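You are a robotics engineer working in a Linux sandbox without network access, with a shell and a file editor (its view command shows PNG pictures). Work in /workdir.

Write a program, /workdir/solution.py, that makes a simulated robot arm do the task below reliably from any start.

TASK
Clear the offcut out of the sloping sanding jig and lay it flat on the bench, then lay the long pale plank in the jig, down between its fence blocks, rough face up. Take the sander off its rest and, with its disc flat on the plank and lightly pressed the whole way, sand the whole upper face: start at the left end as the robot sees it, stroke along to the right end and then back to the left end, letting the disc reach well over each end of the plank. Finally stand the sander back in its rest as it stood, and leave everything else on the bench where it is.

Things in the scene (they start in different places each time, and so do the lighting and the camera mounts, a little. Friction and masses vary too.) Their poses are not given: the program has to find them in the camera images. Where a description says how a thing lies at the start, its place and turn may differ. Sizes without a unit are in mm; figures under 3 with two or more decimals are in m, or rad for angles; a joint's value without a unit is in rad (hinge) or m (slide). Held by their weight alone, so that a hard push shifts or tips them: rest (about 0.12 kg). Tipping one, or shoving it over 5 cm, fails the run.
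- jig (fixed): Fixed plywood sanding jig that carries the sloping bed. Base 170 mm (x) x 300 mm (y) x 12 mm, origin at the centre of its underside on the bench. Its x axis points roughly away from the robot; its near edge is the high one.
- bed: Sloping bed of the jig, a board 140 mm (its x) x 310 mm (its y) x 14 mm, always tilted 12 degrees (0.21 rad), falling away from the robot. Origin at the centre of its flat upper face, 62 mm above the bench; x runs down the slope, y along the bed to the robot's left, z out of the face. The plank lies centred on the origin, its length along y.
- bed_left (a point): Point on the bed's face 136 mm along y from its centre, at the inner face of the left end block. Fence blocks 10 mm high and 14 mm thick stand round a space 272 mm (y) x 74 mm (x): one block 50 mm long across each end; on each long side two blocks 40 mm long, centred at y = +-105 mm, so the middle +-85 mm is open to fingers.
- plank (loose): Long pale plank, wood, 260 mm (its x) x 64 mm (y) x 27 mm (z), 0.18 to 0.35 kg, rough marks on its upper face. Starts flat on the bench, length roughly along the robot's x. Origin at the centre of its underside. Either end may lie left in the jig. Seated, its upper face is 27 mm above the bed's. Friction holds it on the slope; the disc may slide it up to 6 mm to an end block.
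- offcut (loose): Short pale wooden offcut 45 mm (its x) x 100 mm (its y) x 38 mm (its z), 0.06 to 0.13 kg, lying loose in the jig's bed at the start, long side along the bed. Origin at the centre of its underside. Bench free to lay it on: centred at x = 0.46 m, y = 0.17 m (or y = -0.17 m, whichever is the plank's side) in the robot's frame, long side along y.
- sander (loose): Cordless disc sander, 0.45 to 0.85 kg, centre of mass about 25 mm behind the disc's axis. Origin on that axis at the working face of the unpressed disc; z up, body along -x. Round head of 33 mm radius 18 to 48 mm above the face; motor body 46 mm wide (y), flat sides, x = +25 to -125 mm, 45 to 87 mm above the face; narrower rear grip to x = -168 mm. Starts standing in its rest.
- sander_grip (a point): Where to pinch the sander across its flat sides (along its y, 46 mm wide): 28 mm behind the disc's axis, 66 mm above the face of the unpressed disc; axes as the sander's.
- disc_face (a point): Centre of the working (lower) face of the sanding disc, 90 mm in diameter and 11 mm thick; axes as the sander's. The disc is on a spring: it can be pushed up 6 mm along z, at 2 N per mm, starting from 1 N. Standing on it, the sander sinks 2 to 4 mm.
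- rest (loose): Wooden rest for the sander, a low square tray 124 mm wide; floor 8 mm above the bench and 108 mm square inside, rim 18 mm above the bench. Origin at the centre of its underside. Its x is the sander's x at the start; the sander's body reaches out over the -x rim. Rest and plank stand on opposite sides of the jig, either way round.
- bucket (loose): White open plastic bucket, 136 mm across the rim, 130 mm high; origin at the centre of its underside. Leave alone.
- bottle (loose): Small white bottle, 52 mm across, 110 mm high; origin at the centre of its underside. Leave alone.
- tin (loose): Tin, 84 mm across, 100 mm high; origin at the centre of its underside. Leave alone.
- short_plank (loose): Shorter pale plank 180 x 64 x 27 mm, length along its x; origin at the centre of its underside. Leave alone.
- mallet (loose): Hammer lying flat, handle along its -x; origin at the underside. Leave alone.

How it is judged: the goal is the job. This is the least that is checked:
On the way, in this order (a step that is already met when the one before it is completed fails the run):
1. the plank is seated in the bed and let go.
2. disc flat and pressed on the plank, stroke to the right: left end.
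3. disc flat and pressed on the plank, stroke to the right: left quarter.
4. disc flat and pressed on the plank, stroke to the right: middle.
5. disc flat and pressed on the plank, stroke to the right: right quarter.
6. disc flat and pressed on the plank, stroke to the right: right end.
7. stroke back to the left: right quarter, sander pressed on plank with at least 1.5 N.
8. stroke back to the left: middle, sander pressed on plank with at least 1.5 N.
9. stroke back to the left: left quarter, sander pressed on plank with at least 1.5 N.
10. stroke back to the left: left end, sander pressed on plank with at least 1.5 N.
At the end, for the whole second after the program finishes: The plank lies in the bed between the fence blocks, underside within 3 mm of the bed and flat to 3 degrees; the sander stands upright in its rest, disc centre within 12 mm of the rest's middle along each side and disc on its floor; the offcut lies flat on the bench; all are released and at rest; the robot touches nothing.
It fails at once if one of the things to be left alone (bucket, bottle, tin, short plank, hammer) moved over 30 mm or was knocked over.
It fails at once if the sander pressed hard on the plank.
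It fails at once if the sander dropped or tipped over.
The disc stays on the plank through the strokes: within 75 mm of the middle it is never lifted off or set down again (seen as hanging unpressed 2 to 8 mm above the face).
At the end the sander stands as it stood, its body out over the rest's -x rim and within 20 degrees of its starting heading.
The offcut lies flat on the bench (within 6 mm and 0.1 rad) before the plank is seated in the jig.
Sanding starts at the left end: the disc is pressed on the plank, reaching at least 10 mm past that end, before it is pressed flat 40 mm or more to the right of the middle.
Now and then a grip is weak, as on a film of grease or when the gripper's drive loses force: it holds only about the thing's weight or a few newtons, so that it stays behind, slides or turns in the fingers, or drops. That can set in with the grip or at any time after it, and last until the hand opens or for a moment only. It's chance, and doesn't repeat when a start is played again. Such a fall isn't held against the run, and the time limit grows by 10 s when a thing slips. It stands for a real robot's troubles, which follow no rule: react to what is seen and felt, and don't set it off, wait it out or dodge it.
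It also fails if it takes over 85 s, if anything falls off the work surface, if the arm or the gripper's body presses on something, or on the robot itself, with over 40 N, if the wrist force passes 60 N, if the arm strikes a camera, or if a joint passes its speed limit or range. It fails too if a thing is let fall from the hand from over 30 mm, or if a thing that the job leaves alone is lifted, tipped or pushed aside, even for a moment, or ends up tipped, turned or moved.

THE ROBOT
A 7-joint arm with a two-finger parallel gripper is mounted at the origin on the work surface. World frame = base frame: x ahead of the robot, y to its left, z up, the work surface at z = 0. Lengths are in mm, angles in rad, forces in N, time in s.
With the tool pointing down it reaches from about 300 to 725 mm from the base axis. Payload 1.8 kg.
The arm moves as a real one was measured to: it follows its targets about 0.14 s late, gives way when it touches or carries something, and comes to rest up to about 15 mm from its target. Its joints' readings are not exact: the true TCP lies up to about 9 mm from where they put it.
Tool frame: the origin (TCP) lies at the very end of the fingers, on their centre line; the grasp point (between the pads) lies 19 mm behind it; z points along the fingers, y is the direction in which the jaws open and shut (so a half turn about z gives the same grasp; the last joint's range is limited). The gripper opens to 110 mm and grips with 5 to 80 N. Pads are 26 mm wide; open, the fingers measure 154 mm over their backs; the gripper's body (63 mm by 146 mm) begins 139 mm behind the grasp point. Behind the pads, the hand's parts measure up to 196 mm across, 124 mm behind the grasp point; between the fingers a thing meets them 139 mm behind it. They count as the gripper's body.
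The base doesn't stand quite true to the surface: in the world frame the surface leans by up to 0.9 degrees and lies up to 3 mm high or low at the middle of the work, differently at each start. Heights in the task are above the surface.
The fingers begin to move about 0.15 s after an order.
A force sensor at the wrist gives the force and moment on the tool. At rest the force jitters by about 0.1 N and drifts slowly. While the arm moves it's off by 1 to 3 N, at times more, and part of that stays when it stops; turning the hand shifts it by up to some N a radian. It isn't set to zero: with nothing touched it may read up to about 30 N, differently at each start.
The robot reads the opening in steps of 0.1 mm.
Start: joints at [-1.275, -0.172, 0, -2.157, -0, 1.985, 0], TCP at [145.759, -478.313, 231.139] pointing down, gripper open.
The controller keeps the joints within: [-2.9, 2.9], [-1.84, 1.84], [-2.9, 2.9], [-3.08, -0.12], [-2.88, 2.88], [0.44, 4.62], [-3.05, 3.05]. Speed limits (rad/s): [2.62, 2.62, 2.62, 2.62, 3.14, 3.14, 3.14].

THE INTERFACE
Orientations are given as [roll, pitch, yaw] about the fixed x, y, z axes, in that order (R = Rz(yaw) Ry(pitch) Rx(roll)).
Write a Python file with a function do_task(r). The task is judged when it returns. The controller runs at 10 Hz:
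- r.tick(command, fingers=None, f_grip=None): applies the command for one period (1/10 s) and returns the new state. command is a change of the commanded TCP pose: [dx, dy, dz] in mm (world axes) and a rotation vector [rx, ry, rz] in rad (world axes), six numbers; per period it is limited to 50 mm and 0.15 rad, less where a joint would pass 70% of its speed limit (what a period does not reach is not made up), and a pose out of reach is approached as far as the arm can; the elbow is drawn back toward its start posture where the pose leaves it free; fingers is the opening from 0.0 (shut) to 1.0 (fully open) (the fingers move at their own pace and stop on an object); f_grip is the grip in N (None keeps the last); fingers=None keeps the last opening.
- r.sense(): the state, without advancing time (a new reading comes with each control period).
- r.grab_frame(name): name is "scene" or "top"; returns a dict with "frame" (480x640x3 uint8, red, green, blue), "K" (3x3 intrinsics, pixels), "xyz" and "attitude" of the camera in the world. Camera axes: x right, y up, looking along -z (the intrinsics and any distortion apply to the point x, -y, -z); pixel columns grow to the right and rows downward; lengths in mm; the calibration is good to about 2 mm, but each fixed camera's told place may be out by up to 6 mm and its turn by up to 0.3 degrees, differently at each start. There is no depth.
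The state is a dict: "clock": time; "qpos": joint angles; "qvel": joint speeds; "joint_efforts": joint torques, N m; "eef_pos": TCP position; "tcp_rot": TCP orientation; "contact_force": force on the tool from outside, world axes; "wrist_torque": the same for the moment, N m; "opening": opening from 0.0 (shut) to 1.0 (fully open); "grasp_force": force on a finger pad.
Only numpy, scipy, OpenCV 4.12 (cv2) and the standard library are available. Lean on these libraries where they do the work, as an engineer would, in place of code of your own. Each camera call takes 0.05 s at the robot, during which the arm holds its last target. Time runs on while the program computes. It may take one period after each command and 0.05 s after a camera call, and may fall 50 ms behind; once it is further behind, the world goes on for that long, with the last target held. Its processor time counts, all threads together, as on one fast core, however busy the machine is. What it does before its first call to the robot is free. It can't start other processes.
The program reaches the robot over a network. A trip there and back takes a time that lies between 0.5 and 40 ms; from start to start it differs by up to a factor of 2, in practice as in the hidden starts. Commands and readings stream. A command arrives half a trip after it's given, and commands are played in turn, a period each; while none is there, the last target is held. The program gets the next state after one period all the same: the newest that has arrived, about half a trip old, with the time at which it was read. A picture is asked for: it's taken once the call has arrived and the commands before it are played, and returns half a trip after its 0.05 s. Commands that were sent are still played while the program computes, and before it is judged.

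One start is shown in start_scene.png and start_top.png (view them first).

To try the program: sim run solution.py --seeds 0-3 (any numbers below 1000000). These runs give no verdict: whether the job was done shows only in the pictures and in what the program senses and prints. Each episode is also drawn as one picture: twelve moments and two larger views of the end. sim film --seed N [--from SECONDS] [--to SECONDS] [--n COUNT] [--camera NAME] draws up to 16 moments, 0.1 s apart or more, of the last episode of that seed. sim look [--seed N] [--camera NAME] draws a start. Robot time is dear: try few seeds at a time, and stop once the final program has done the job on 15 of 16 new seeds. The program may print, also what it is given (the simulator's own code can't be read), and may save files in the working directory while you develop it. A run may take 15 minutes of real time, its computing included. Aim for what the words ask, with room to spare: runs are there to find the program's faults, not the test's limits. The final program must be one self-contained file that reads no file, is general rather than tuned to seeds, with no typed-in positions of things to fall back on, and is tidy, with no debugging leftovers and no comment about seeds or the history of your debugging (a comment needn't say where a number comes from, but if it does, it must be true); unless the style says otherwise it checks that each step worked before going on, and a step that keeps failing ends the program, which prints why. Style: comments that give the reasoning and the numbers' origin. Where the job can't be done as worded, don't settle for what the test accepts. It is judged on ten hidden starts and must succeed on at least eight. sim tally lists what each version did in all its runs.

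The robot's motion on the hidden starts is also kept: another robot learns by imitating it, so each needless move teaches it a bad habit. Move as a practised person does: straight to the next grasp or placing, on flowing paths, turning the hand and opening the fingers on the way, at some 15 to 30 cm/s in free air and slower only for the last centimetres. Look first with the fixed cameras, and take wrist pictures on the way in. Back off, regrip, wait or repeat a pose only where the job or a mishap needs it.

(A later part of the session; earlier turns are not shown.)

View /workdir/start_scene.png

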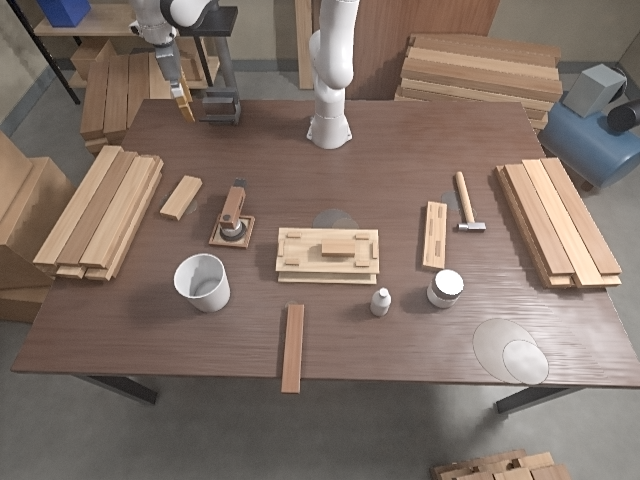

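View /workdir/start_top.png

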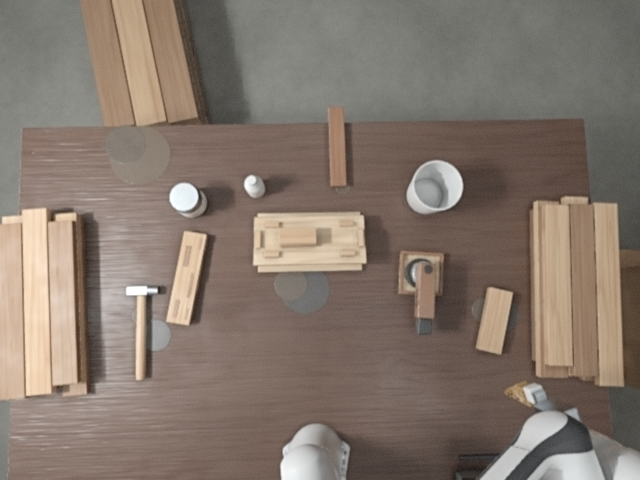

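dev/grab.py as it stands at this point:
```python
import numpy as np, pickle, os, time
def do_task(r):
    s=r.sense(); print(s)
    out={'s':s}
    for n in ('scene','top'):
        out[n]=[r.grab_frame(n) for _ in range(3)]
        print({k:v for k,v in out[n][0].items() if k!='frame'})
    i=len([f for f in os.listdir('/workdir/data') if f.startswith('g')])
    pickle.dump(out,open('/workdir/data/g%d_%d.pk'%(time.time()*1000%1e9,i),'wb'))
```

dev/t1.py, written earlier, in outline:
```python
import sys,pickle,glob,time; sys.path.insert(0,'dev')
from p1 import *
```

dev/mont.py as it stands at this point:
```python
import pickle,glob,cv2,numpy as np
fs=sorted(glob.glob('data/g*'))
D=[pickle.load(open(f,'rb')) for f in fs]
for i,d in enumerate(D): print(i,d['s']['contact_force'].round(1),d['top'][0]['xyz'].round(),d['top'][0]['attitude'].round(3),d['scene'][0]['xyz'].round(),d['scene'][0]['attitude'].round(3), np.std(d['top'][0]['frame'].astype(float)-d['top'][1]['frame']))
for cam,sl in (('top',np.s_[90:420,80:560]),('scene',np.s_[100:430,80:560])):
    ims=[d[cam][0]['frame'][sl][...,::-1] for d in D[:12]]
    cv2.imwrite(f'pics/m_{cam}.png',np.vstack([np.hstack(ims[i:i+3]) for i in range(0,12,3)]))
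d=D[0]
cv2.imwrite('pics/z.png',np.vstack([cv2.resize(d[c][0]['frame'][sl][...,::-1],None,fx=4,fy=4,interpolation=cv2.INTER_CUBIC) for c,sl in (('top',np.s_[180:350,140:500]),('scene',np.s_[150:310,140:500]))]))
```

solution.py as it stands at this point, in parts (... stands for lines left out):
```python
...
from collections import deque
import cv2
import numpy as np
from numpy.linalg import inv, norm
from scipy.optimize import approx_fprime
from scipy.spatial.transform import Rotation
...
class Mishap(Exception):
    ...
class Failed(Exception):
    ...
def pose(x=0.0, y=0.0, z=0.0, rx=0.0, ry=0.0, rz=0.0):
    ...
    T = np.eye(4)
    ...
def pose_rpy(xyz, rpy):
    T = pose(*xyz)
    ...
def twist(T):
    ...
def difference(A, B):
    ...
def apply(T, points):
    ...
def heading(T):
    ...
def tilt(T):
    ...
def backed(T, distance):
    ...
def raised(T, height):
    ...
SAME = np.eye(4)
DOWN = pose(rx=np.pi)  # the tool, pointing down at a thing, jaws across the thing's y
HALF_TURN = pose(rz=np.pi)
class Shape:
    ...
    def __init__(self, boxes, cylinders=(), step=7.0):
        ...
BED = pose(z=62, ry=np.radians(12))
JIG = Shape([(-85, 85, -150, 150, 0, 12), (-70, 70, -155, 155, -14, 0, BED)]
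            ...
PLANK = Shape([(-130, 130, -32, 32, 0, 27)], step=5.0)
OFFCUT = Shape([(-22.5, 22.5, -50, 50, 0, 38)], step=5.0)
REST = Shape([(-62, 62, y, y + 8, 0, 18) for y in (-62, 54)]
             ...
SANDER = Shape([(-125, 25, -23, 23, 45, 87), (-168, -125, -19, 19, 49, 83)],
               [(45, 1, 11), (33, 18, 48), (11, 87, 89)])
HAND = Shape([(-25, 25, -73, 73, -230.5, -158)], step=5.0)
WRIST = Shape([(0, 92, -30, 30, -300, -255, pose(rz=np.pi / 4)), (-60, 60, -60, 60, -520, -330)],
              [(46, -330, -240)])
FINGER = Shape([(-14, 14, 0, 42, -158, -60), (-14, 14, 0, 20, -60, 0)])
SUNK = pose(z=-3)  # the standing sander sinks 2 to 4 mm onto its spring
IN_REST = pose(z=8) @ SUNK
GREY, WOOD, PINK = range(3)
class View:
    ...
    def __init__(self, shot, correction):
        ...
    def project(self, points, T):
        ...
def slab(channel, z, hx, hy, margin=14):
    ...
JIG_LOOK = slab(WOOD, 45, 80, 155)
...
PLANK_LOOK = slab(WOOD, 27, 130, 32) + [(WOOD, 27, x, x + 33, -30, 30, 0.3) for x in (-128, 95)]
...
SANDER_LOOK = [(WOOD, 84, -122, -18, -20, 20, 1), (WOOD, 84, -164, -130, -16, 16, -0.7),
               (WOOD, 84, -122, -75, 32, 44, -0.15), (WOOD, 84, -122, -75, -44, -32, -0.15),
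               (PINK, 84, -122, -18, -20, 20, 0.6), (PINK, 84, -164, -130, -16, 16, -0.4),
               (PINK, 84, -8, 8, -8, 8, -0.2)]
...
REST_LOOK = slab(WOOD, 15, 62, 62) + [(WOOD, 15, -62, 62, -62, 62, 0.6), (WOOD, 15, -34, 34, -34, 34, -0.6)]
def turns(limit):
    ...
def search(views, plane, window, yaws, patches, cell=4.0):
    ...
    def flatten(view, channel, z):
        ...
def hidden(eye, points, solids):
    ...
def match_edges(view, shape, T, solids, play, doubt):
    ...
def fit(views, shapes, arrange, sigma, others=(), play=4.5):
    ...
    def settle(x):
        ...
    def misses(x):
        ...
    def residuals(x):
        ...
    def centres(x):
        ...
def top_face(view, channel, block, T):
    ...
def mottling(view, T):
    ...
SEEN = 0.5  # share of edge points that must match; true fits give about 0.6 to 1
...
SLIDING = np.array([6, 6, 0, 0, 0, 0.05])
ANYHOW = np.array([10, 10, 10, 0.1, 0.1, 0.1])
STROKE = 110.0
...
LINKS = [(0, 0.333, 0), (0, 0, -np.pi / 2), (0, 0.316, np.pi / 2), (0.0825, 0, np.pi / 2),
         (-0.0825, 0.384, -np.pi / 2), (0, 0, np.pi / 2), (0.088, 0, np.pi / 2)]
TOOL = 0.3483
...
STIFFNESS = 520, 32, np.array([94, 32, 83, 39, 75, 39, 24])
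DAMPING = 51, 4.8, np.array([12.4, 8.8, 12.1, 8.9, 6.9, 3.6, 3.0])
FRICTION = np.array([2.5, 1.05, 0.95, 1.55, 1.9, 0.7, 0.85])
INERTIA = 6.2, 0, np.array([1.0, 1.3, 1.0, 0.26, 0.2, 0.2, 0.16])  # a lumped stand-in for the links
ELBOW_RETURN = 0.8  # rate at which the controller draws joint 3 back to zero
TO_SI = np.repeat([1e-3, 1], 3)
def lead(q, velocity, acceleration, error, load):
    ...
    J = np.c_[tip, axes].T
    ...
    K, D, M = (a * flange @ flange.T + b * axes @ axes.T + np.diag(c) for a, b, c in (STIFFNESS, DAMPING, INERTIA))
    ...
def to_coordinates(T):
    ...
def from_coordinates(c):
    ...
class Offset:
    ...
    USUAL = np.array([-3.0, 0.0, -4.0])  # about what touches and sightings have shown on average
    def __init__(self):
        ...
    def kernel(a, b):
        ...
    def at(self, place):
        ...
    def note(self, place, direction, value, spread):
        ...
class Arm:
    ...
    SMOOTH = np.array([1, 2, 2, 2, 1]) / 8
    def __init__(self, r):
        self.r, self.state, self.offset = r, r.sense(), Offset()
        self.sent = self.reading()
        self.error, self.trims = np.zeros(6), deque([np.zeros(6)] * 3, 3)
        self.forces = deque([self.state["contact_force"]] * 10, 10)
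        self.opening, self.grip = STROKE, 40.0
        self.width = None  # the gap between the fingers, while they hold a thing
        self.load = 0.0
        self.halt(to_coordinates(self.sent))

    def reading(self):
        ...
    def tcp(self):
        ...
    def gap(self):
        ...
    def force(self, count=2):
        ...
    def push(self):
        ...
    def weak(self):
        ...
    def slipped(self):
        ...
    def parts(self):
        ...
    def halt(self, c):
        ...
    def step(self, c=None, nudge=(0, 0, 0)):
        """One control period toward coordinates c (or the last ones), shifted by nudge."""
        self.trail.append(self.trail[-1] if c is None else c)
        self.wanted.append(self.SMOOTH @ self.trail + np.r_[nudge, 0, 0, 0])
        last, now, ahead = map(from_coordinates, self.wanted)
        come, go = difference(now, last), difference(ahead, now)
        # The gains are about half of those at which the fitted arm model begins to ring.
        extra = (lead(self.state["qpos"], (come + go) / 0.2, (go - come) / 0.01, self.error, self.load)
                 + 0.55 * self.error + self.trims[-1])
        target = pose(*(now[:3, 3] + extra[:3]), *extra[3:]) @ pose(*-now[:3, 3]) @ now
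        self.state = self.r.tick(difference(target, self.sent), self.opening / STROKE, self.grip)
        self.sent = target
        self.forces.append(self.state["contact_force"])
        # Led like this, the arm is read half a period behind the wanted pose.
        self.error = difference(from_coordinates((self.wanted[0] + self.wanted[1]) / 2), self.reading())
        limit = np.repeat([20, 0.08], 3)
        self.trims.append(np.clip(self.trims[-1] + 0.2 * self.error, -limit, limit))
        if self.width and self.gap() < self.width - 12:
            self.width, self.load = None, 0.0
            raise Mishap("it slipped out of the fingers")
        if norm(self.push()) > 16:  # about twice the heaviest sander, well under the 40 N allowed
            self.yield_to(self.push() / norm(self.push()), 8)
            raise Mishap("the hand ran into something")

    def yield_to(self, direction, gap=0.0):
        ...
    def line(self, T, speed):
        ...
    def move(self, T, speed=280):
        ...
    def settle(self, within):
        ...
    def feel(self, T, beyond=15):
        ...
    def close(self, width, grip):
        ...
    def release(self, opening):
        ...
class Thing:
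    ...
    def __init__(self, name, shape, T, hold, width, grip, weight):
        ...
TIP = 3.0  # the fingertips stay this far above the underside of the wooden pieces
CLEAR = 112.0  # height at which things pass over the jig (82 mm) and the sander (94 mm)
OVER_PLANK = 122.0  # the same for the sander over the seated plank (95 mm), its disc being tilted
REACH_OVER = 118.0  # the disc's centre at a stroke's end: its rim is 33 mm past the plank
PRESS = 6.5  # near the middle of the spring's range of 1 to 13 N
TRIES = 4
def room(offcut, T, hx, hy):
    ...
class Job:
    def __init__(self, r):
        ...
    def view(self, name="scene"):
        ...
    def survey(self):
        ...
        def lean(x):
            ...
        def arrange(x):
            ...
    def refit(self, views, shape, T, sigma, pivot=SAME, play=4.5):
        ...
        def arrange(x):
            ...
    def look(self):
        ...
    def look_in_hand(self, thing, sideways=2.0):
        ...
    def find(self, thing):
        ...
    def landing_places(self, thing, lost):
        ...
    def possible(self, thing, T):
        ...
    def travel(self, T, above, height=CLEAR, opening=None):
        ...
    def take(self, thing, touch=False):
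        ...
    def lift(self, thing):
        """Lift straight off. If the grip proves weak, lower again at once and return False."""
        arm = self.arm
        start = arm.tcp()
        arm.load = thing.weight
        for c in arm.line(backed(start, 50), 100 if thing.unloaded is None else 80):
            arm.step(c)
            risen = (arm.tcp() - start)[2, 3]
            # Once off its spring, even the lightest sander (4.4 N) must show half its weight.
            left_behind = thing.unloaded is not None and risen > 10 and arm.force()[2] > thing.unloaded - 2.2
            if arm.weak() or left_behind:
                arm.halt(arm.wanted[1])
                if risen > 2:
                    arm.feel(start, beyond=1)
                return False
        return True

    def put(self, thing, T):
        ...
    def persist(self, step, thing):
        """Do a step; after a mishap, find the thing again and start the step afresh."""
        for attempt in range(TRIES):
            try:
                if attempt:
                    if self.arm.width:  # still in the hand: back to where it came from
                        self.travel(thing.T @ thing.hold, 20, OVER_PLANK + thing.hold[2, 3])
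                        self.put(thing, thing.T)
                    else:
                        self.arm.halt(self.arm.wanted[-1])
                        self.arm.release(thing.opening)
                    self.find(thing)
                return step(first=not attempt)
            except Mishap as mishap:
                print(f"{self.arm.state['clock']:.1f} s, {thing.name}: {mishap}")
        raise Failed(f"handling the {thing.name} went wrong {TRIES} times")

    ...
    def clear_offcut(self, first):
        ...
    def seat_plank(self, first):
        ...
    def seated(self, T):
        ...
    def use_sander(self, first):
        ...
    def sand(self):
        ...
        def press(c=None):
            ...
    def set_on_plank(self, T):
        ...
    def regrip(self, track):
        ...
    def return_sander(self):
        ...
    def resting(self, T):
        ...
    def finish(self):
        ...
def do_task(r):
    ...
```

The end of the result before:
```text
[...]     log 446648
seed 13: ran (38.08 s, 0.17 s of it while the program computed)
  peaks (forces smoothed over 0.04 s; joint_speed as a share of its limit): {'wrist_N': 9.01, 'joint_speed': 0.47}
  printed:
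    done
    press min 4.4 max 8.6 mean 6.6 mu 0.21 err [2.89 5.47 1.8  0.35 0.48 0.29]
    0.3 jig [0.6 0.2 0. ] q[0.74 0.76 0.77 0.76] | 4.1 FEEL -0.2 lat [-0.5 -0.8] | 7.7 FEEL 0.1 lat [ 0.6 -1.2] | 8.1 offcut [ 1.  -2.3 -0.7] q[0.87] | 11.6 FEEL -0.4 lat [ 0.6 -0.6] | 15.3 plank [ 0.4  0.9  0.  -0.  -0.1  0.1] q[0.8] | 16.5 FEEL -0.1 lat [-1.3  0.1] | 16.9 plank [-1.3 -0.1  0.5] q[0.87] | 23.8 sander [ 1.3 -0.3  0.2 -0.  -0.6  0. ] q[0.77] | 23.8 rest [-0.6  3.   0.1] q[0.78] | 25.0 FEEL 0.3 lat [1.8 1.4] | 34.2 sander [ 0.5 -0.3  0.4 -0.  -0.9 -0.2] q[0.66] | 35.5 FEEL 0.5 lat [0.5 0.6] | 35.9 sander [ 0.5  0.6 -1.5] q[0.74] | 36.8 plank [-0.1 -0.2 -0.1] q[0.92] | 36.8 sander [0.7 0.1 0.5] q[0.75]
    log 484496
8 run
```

```bash
cd /workdir; python - <<'E'
s=open('solution.py').read()
def rep(a,b):
    global s
    assert s.count(a)==1,(s.count(a),a)
    s=s.replace(a,b)
rep('''        if norm(self.push()) > 16:  # about twice the heaviest sander, well under the 40 N allowed
            self.yield_to(self.push() / norm(self.push()), 8)
''','''        # 16 N is about twice the heaviest sander, and well under the 40 N allowed.
        if norm(self.push()) > 16 and self.state["clock"] > self.bumped + 0.8:  # not the easing of the last bump
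            self.bumped = self.state["clock"]
            self.yield_to(self.push() / norm(self.push()), 8)
''')
rep("        self.load = 0.0\n        self.halt","        self.load, self.bumped = 0.0, -np.inf\n        self.halt")
rep("if arm.weak() or left_behind:","if arm.weak() or arm.slipped() or left_behind:")
rep('''                        self.arm.halt(self.arm.wanted[-1])
                        self.arm.release(thing.opening)
''','''                        self.arm.halt(self.arm.wanted[1])
                        self.arm.release(thing.opening)
''')
open('solution.py','w').write(s)
E
mkdir -p data/old; mv data/g* data/old/; sim run dev/grab.py --seeds 100-129 | tail -1; sim tally | tail -8
cat > dev/sv.py <<'E'
import sys,glob,pickle; sys.path.insert(0,'/workdir');sys.path.insert(0,'dev')
from t1 import overlay
import solution
from solution import *
np.set_printoptions(precision=2,suppress=True,linewidth=200)
of=solution.fit
def ff(*a,**k):
    x,q=of(*a,**k);print(q,end=' ');return x,q
solution.fit=ff;ims=[]
for f in sorted(glob.glob('/workdir/data/g*')):
    d=pickle.load(open(f,'rb'))
    class R:
        def sense(s): return d['s']
        def grab_frame(s,n): return d[n][0]
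    j=Job(R());side=np.sign(j.plank.T[1,3]-j.jig[1,3])
    sh=sorted(np.mgrid[0:120:10,0:120:10].reshape(2,-1).T,key=norm);spot=next(T for T in (j.bench@pose(460-dx,side*(170-dy)) for dx,dy in sh) if min(room(T,j.jig,85,155),room(T,j.plank.T,130,32))>38)
    print(twist(inv(j.jig@BED)@j.offcut.T)[[0,1,5]],*[np.r_[T[:2,3].round(),heading(T)] for T in (j.jig,j.sander.T,j.plank.T)],spot[:2,3].round())
    ims.append(overlay(j.view('top'),d['top'][0]['frame'],[(OFFCUT,j.offcut.T),(PLANK,j.plank.T),(SANDER,j.sander.T),(OFFCUT,spot)],np.array([520,0,0]),sz=(400,230),z=1))
cv2.imwrite('pics/z.png',np.vstack([np.hstack(ims[i:i+5]) for i in range(0,30,5)]))
E
python dev/sv.py
```

View /workdir/pics/z.png

```text
30 run
version 3, dev/try.py: 1 runs, on seeds 0; peak wrist force 8 N, highest fall 1 mm, largest shift of a thing to be left alone 0 mm
version 4, dev/try.py: 2 runs, on seeds 0-1; peak wrist force 8 N, highest fall 0 mm, largest shift of a thing to be left alone 0 mm
version 5, dev/try.py: 6 runs, on seeds 2-7; peak wrist force 10 N, highest fall 0 mm, largest shift of a thing to be left alone 0 mm
version 6, dev/try.py: 4 runs, on seeds 2,4-5,7; peak wrist force 8 N, highest fall 69 mm, largest shift of a thing to be left alone 0 mm
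version 7, dev/try.py: 4 runs, on seeds 2,4-5,7; peak wrist force 35 N, highest fall 47 mm, largest shift of a thing to be left alone 0 mm
version 8, dev/try.py: 4 runs, on seeds 2-3,5-6; peak wrist force 21 N, highest fall 42 mm, largest shift of a thing to be left alone 487 mm
version 9, dev/try.py: 8 runs, on seeds 6-13; peak wrist force 15 N, highest fall 62 mm, largest shift of a thing to be left alone 7 mm
The program as it stands hasn't run.
[0.77 0.89 0.86 0.77] [ 1.03 -4.27  0.  ] [584.   -13.    -0.06] [ 493.  -272.     0.4] [494.   395.    -0.07] [440. 170.]
[0.75 0.69 0.73 0.78] [ -0.48 -35.84   0.  ] [571.   11.    0.1] [ 474.   -263.     -0.16] [551.   270.    -0.07] [410. 150.]
[0.83 0.7  0.84 0.81] [ 0.39 38.35  0.01] [626.    45.     0.03] [ 531.   -264.      0.33] [473.   366.     0.14] [460. 170.]
[0.74 0.77 0.89 0.77] [ 1.64  7.76 -0.  ] [604.   -43.    -0.13] [472.   349.     0.08] [ 501.   -311.      0.32] [ 430. -170.]
[0.79 0.63 0.72 0.71] [ 0.74 21.98 -0.  ] [612.   -10.    -0.11] [ 552.   -341.     -0.26] [510.   382.    -0.23] [460. 170.]
[0.76 0.62 0.84 0.73] [ -0.66 -32.73  -0.01] [628.   -35.    -0.01] [ 439.   -253.     -0.17] [439.   354.     0.27] [460. 170.]
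[0.77 0.92 0.97 0.74] [  0.64 -26.92   0.01] [581.  87.   0.] [463.   369.    -0.14] [ 566.   -326.      0.05] [ 460. -170.]
[0.78 0.79 0.77 0.74] [  0.92 -37.58  -0.  ] [623.    -6.     0.07] [ 536.   -342.      0.22] [481.   351.    -0.13] [460. 170.]
[0.74 0.7  0.93 0.75] [  0.65 -38.35  -0.01] [594.   -42.    -0.03] [ 456.   -305.      0.48] [452.   355.     0.16] [450. 170.]
[0.76 0.76 0.86 0.79] [  0.07 -27.81   0.01] [620.   -10.    -0.05] [523.   275.     0.25] [ 533.   -375.      0.27] [ 460. -170.]
[0.84 0.35 0.8  0.75] 
Traceback (most recent call last):
  File "/workdir/dev/sv.py", line 15, in <module>
    j=Job(R());side=np.sign(j.plank.T[1,3]-j.jig[1,3])
  File "/workdir/solution.py", line 583, in __init__
    self.survey()
    ~~~~~~~~~~~^^
  File "/workdir/solution.py", line 617, in survey
    raise Failed(f"cannot find the {name}")
solution.Failed: cannot find the offcut
```

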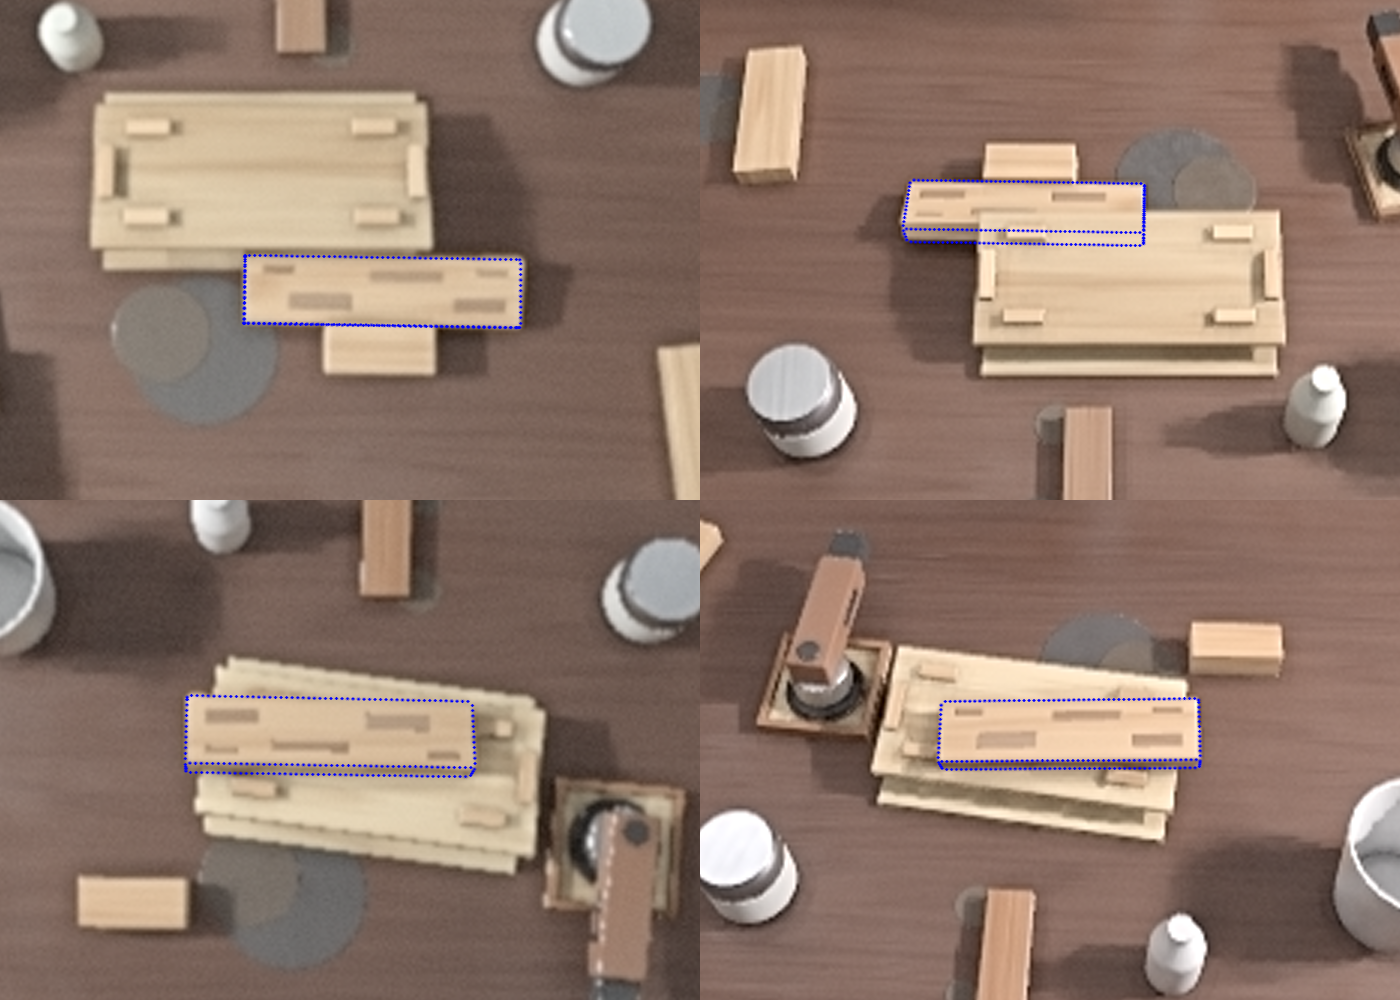

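```bash
cd /workdir; cat > dev/t6.py <<'E'
import pickle,cv2,numpy as np,glob
ims=[]
for k in '489672 427428 477718 462264 488915 438926 446648 484496'.split():
    log,fr=pickle.load(open('data/run%s.pk'%k,'rb'));a,b=[cv2.GaussianBlur(fr[i][1]['frame'],(0,0),.7).astype(int) for i in (1,-1)]
    ims.append(np.clip(128+(b-a)*2,0,255).astype(np.uint8)[130:360,110:540,::-1])
cv2.imwrite('pics/c.png',cv2.resize(np.vstack([np.hstack(ims[i:i+2]) for i in range(0,8,2)]),None,fx=1.7,fy=1.7))
E
python dev/t6.py
cat > dev/t7.py <<'E'
import sys,glob,pickle; sys.path.insert(0,'/workdir');sys.path.insert(0,'dev')
from t1 import overlay
import solution
from solution import *
np.set_printoptions(precision=2,suppress=True,linewidth=200)
of=solution.fit;ims=[]
def ff(v,sh,arr,sig,*a,**k):
    P0=arr(sig*0)[0];x,q=of(v,sh,arr,sig,*a,**k);P=arr(x)[0]
    if q.min()<.6:
        print(f[-6:],q,twist(inv(P0[0]@BED)@P0[1]),twist(inv(P[0]@BED)@P[1]))
        ims.append(np.hstack([overlay(vv,d[n][0]['frame'],[(OFFCUT,P[1])],P[0][:3,3]+[0,0,70],sz=(700,400),z=5) for vv,n in zip(v,('top','scene'))]))
    return x,q
solution.fit=ff
for f in sorted(glob.glob('/workdir/data/g*')):
    d=pickle.load(open(f,'rb'))
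    class R:
        def sense(s): return d['s']
        def grab_frame(s,n): return d[n][0]
    try:Job(R())
    except Failed:pass
cv2.imwrite('pics/z.png',np.vstack(ims))
E
python dev/t7.py
```

View /workdir/pics/c.png

View /workdir/pics/z.png

```text
_10.pk [0.84 0.35 0.8  0.75] [-8. 32.  0.  0. -0.  0.] [-26.17  33.52  -0.    -0.    -0.    -0.01]
_17.pk [0.78 0.39 1.   0.82] [ 0.    8.   -0.    0.   -0.    0.24] [ 1.98  9.31  0.    0.   -0.    0.11]
_19.pk [0.75 0.25 0.78 0.75] [-20.   -40.     0.     0.    -0.    -0.24] [-34.   -40.04   0.     0.    -0.    -0.17]
_25.pk [0.59 0.64 0.79 0.65] [20. 36.  0. -0. -0.  0.] [11.11 38.52  0.   -0.   -0.   -0.03]
_27.pk [0.77 0.32 0.84 0.79] [ 20. -88.   0.  -0.  -0.   0.] [  43.93 -100.71    0.     -0.      0.     -0.01]
_29.pk [0.75 0.22 0.92 0.8 ] [-20.    76.     0.    -0.    -0.    -0.32] [-11.25  87.59  -0.    -0.     0.    -0.3 ]
```

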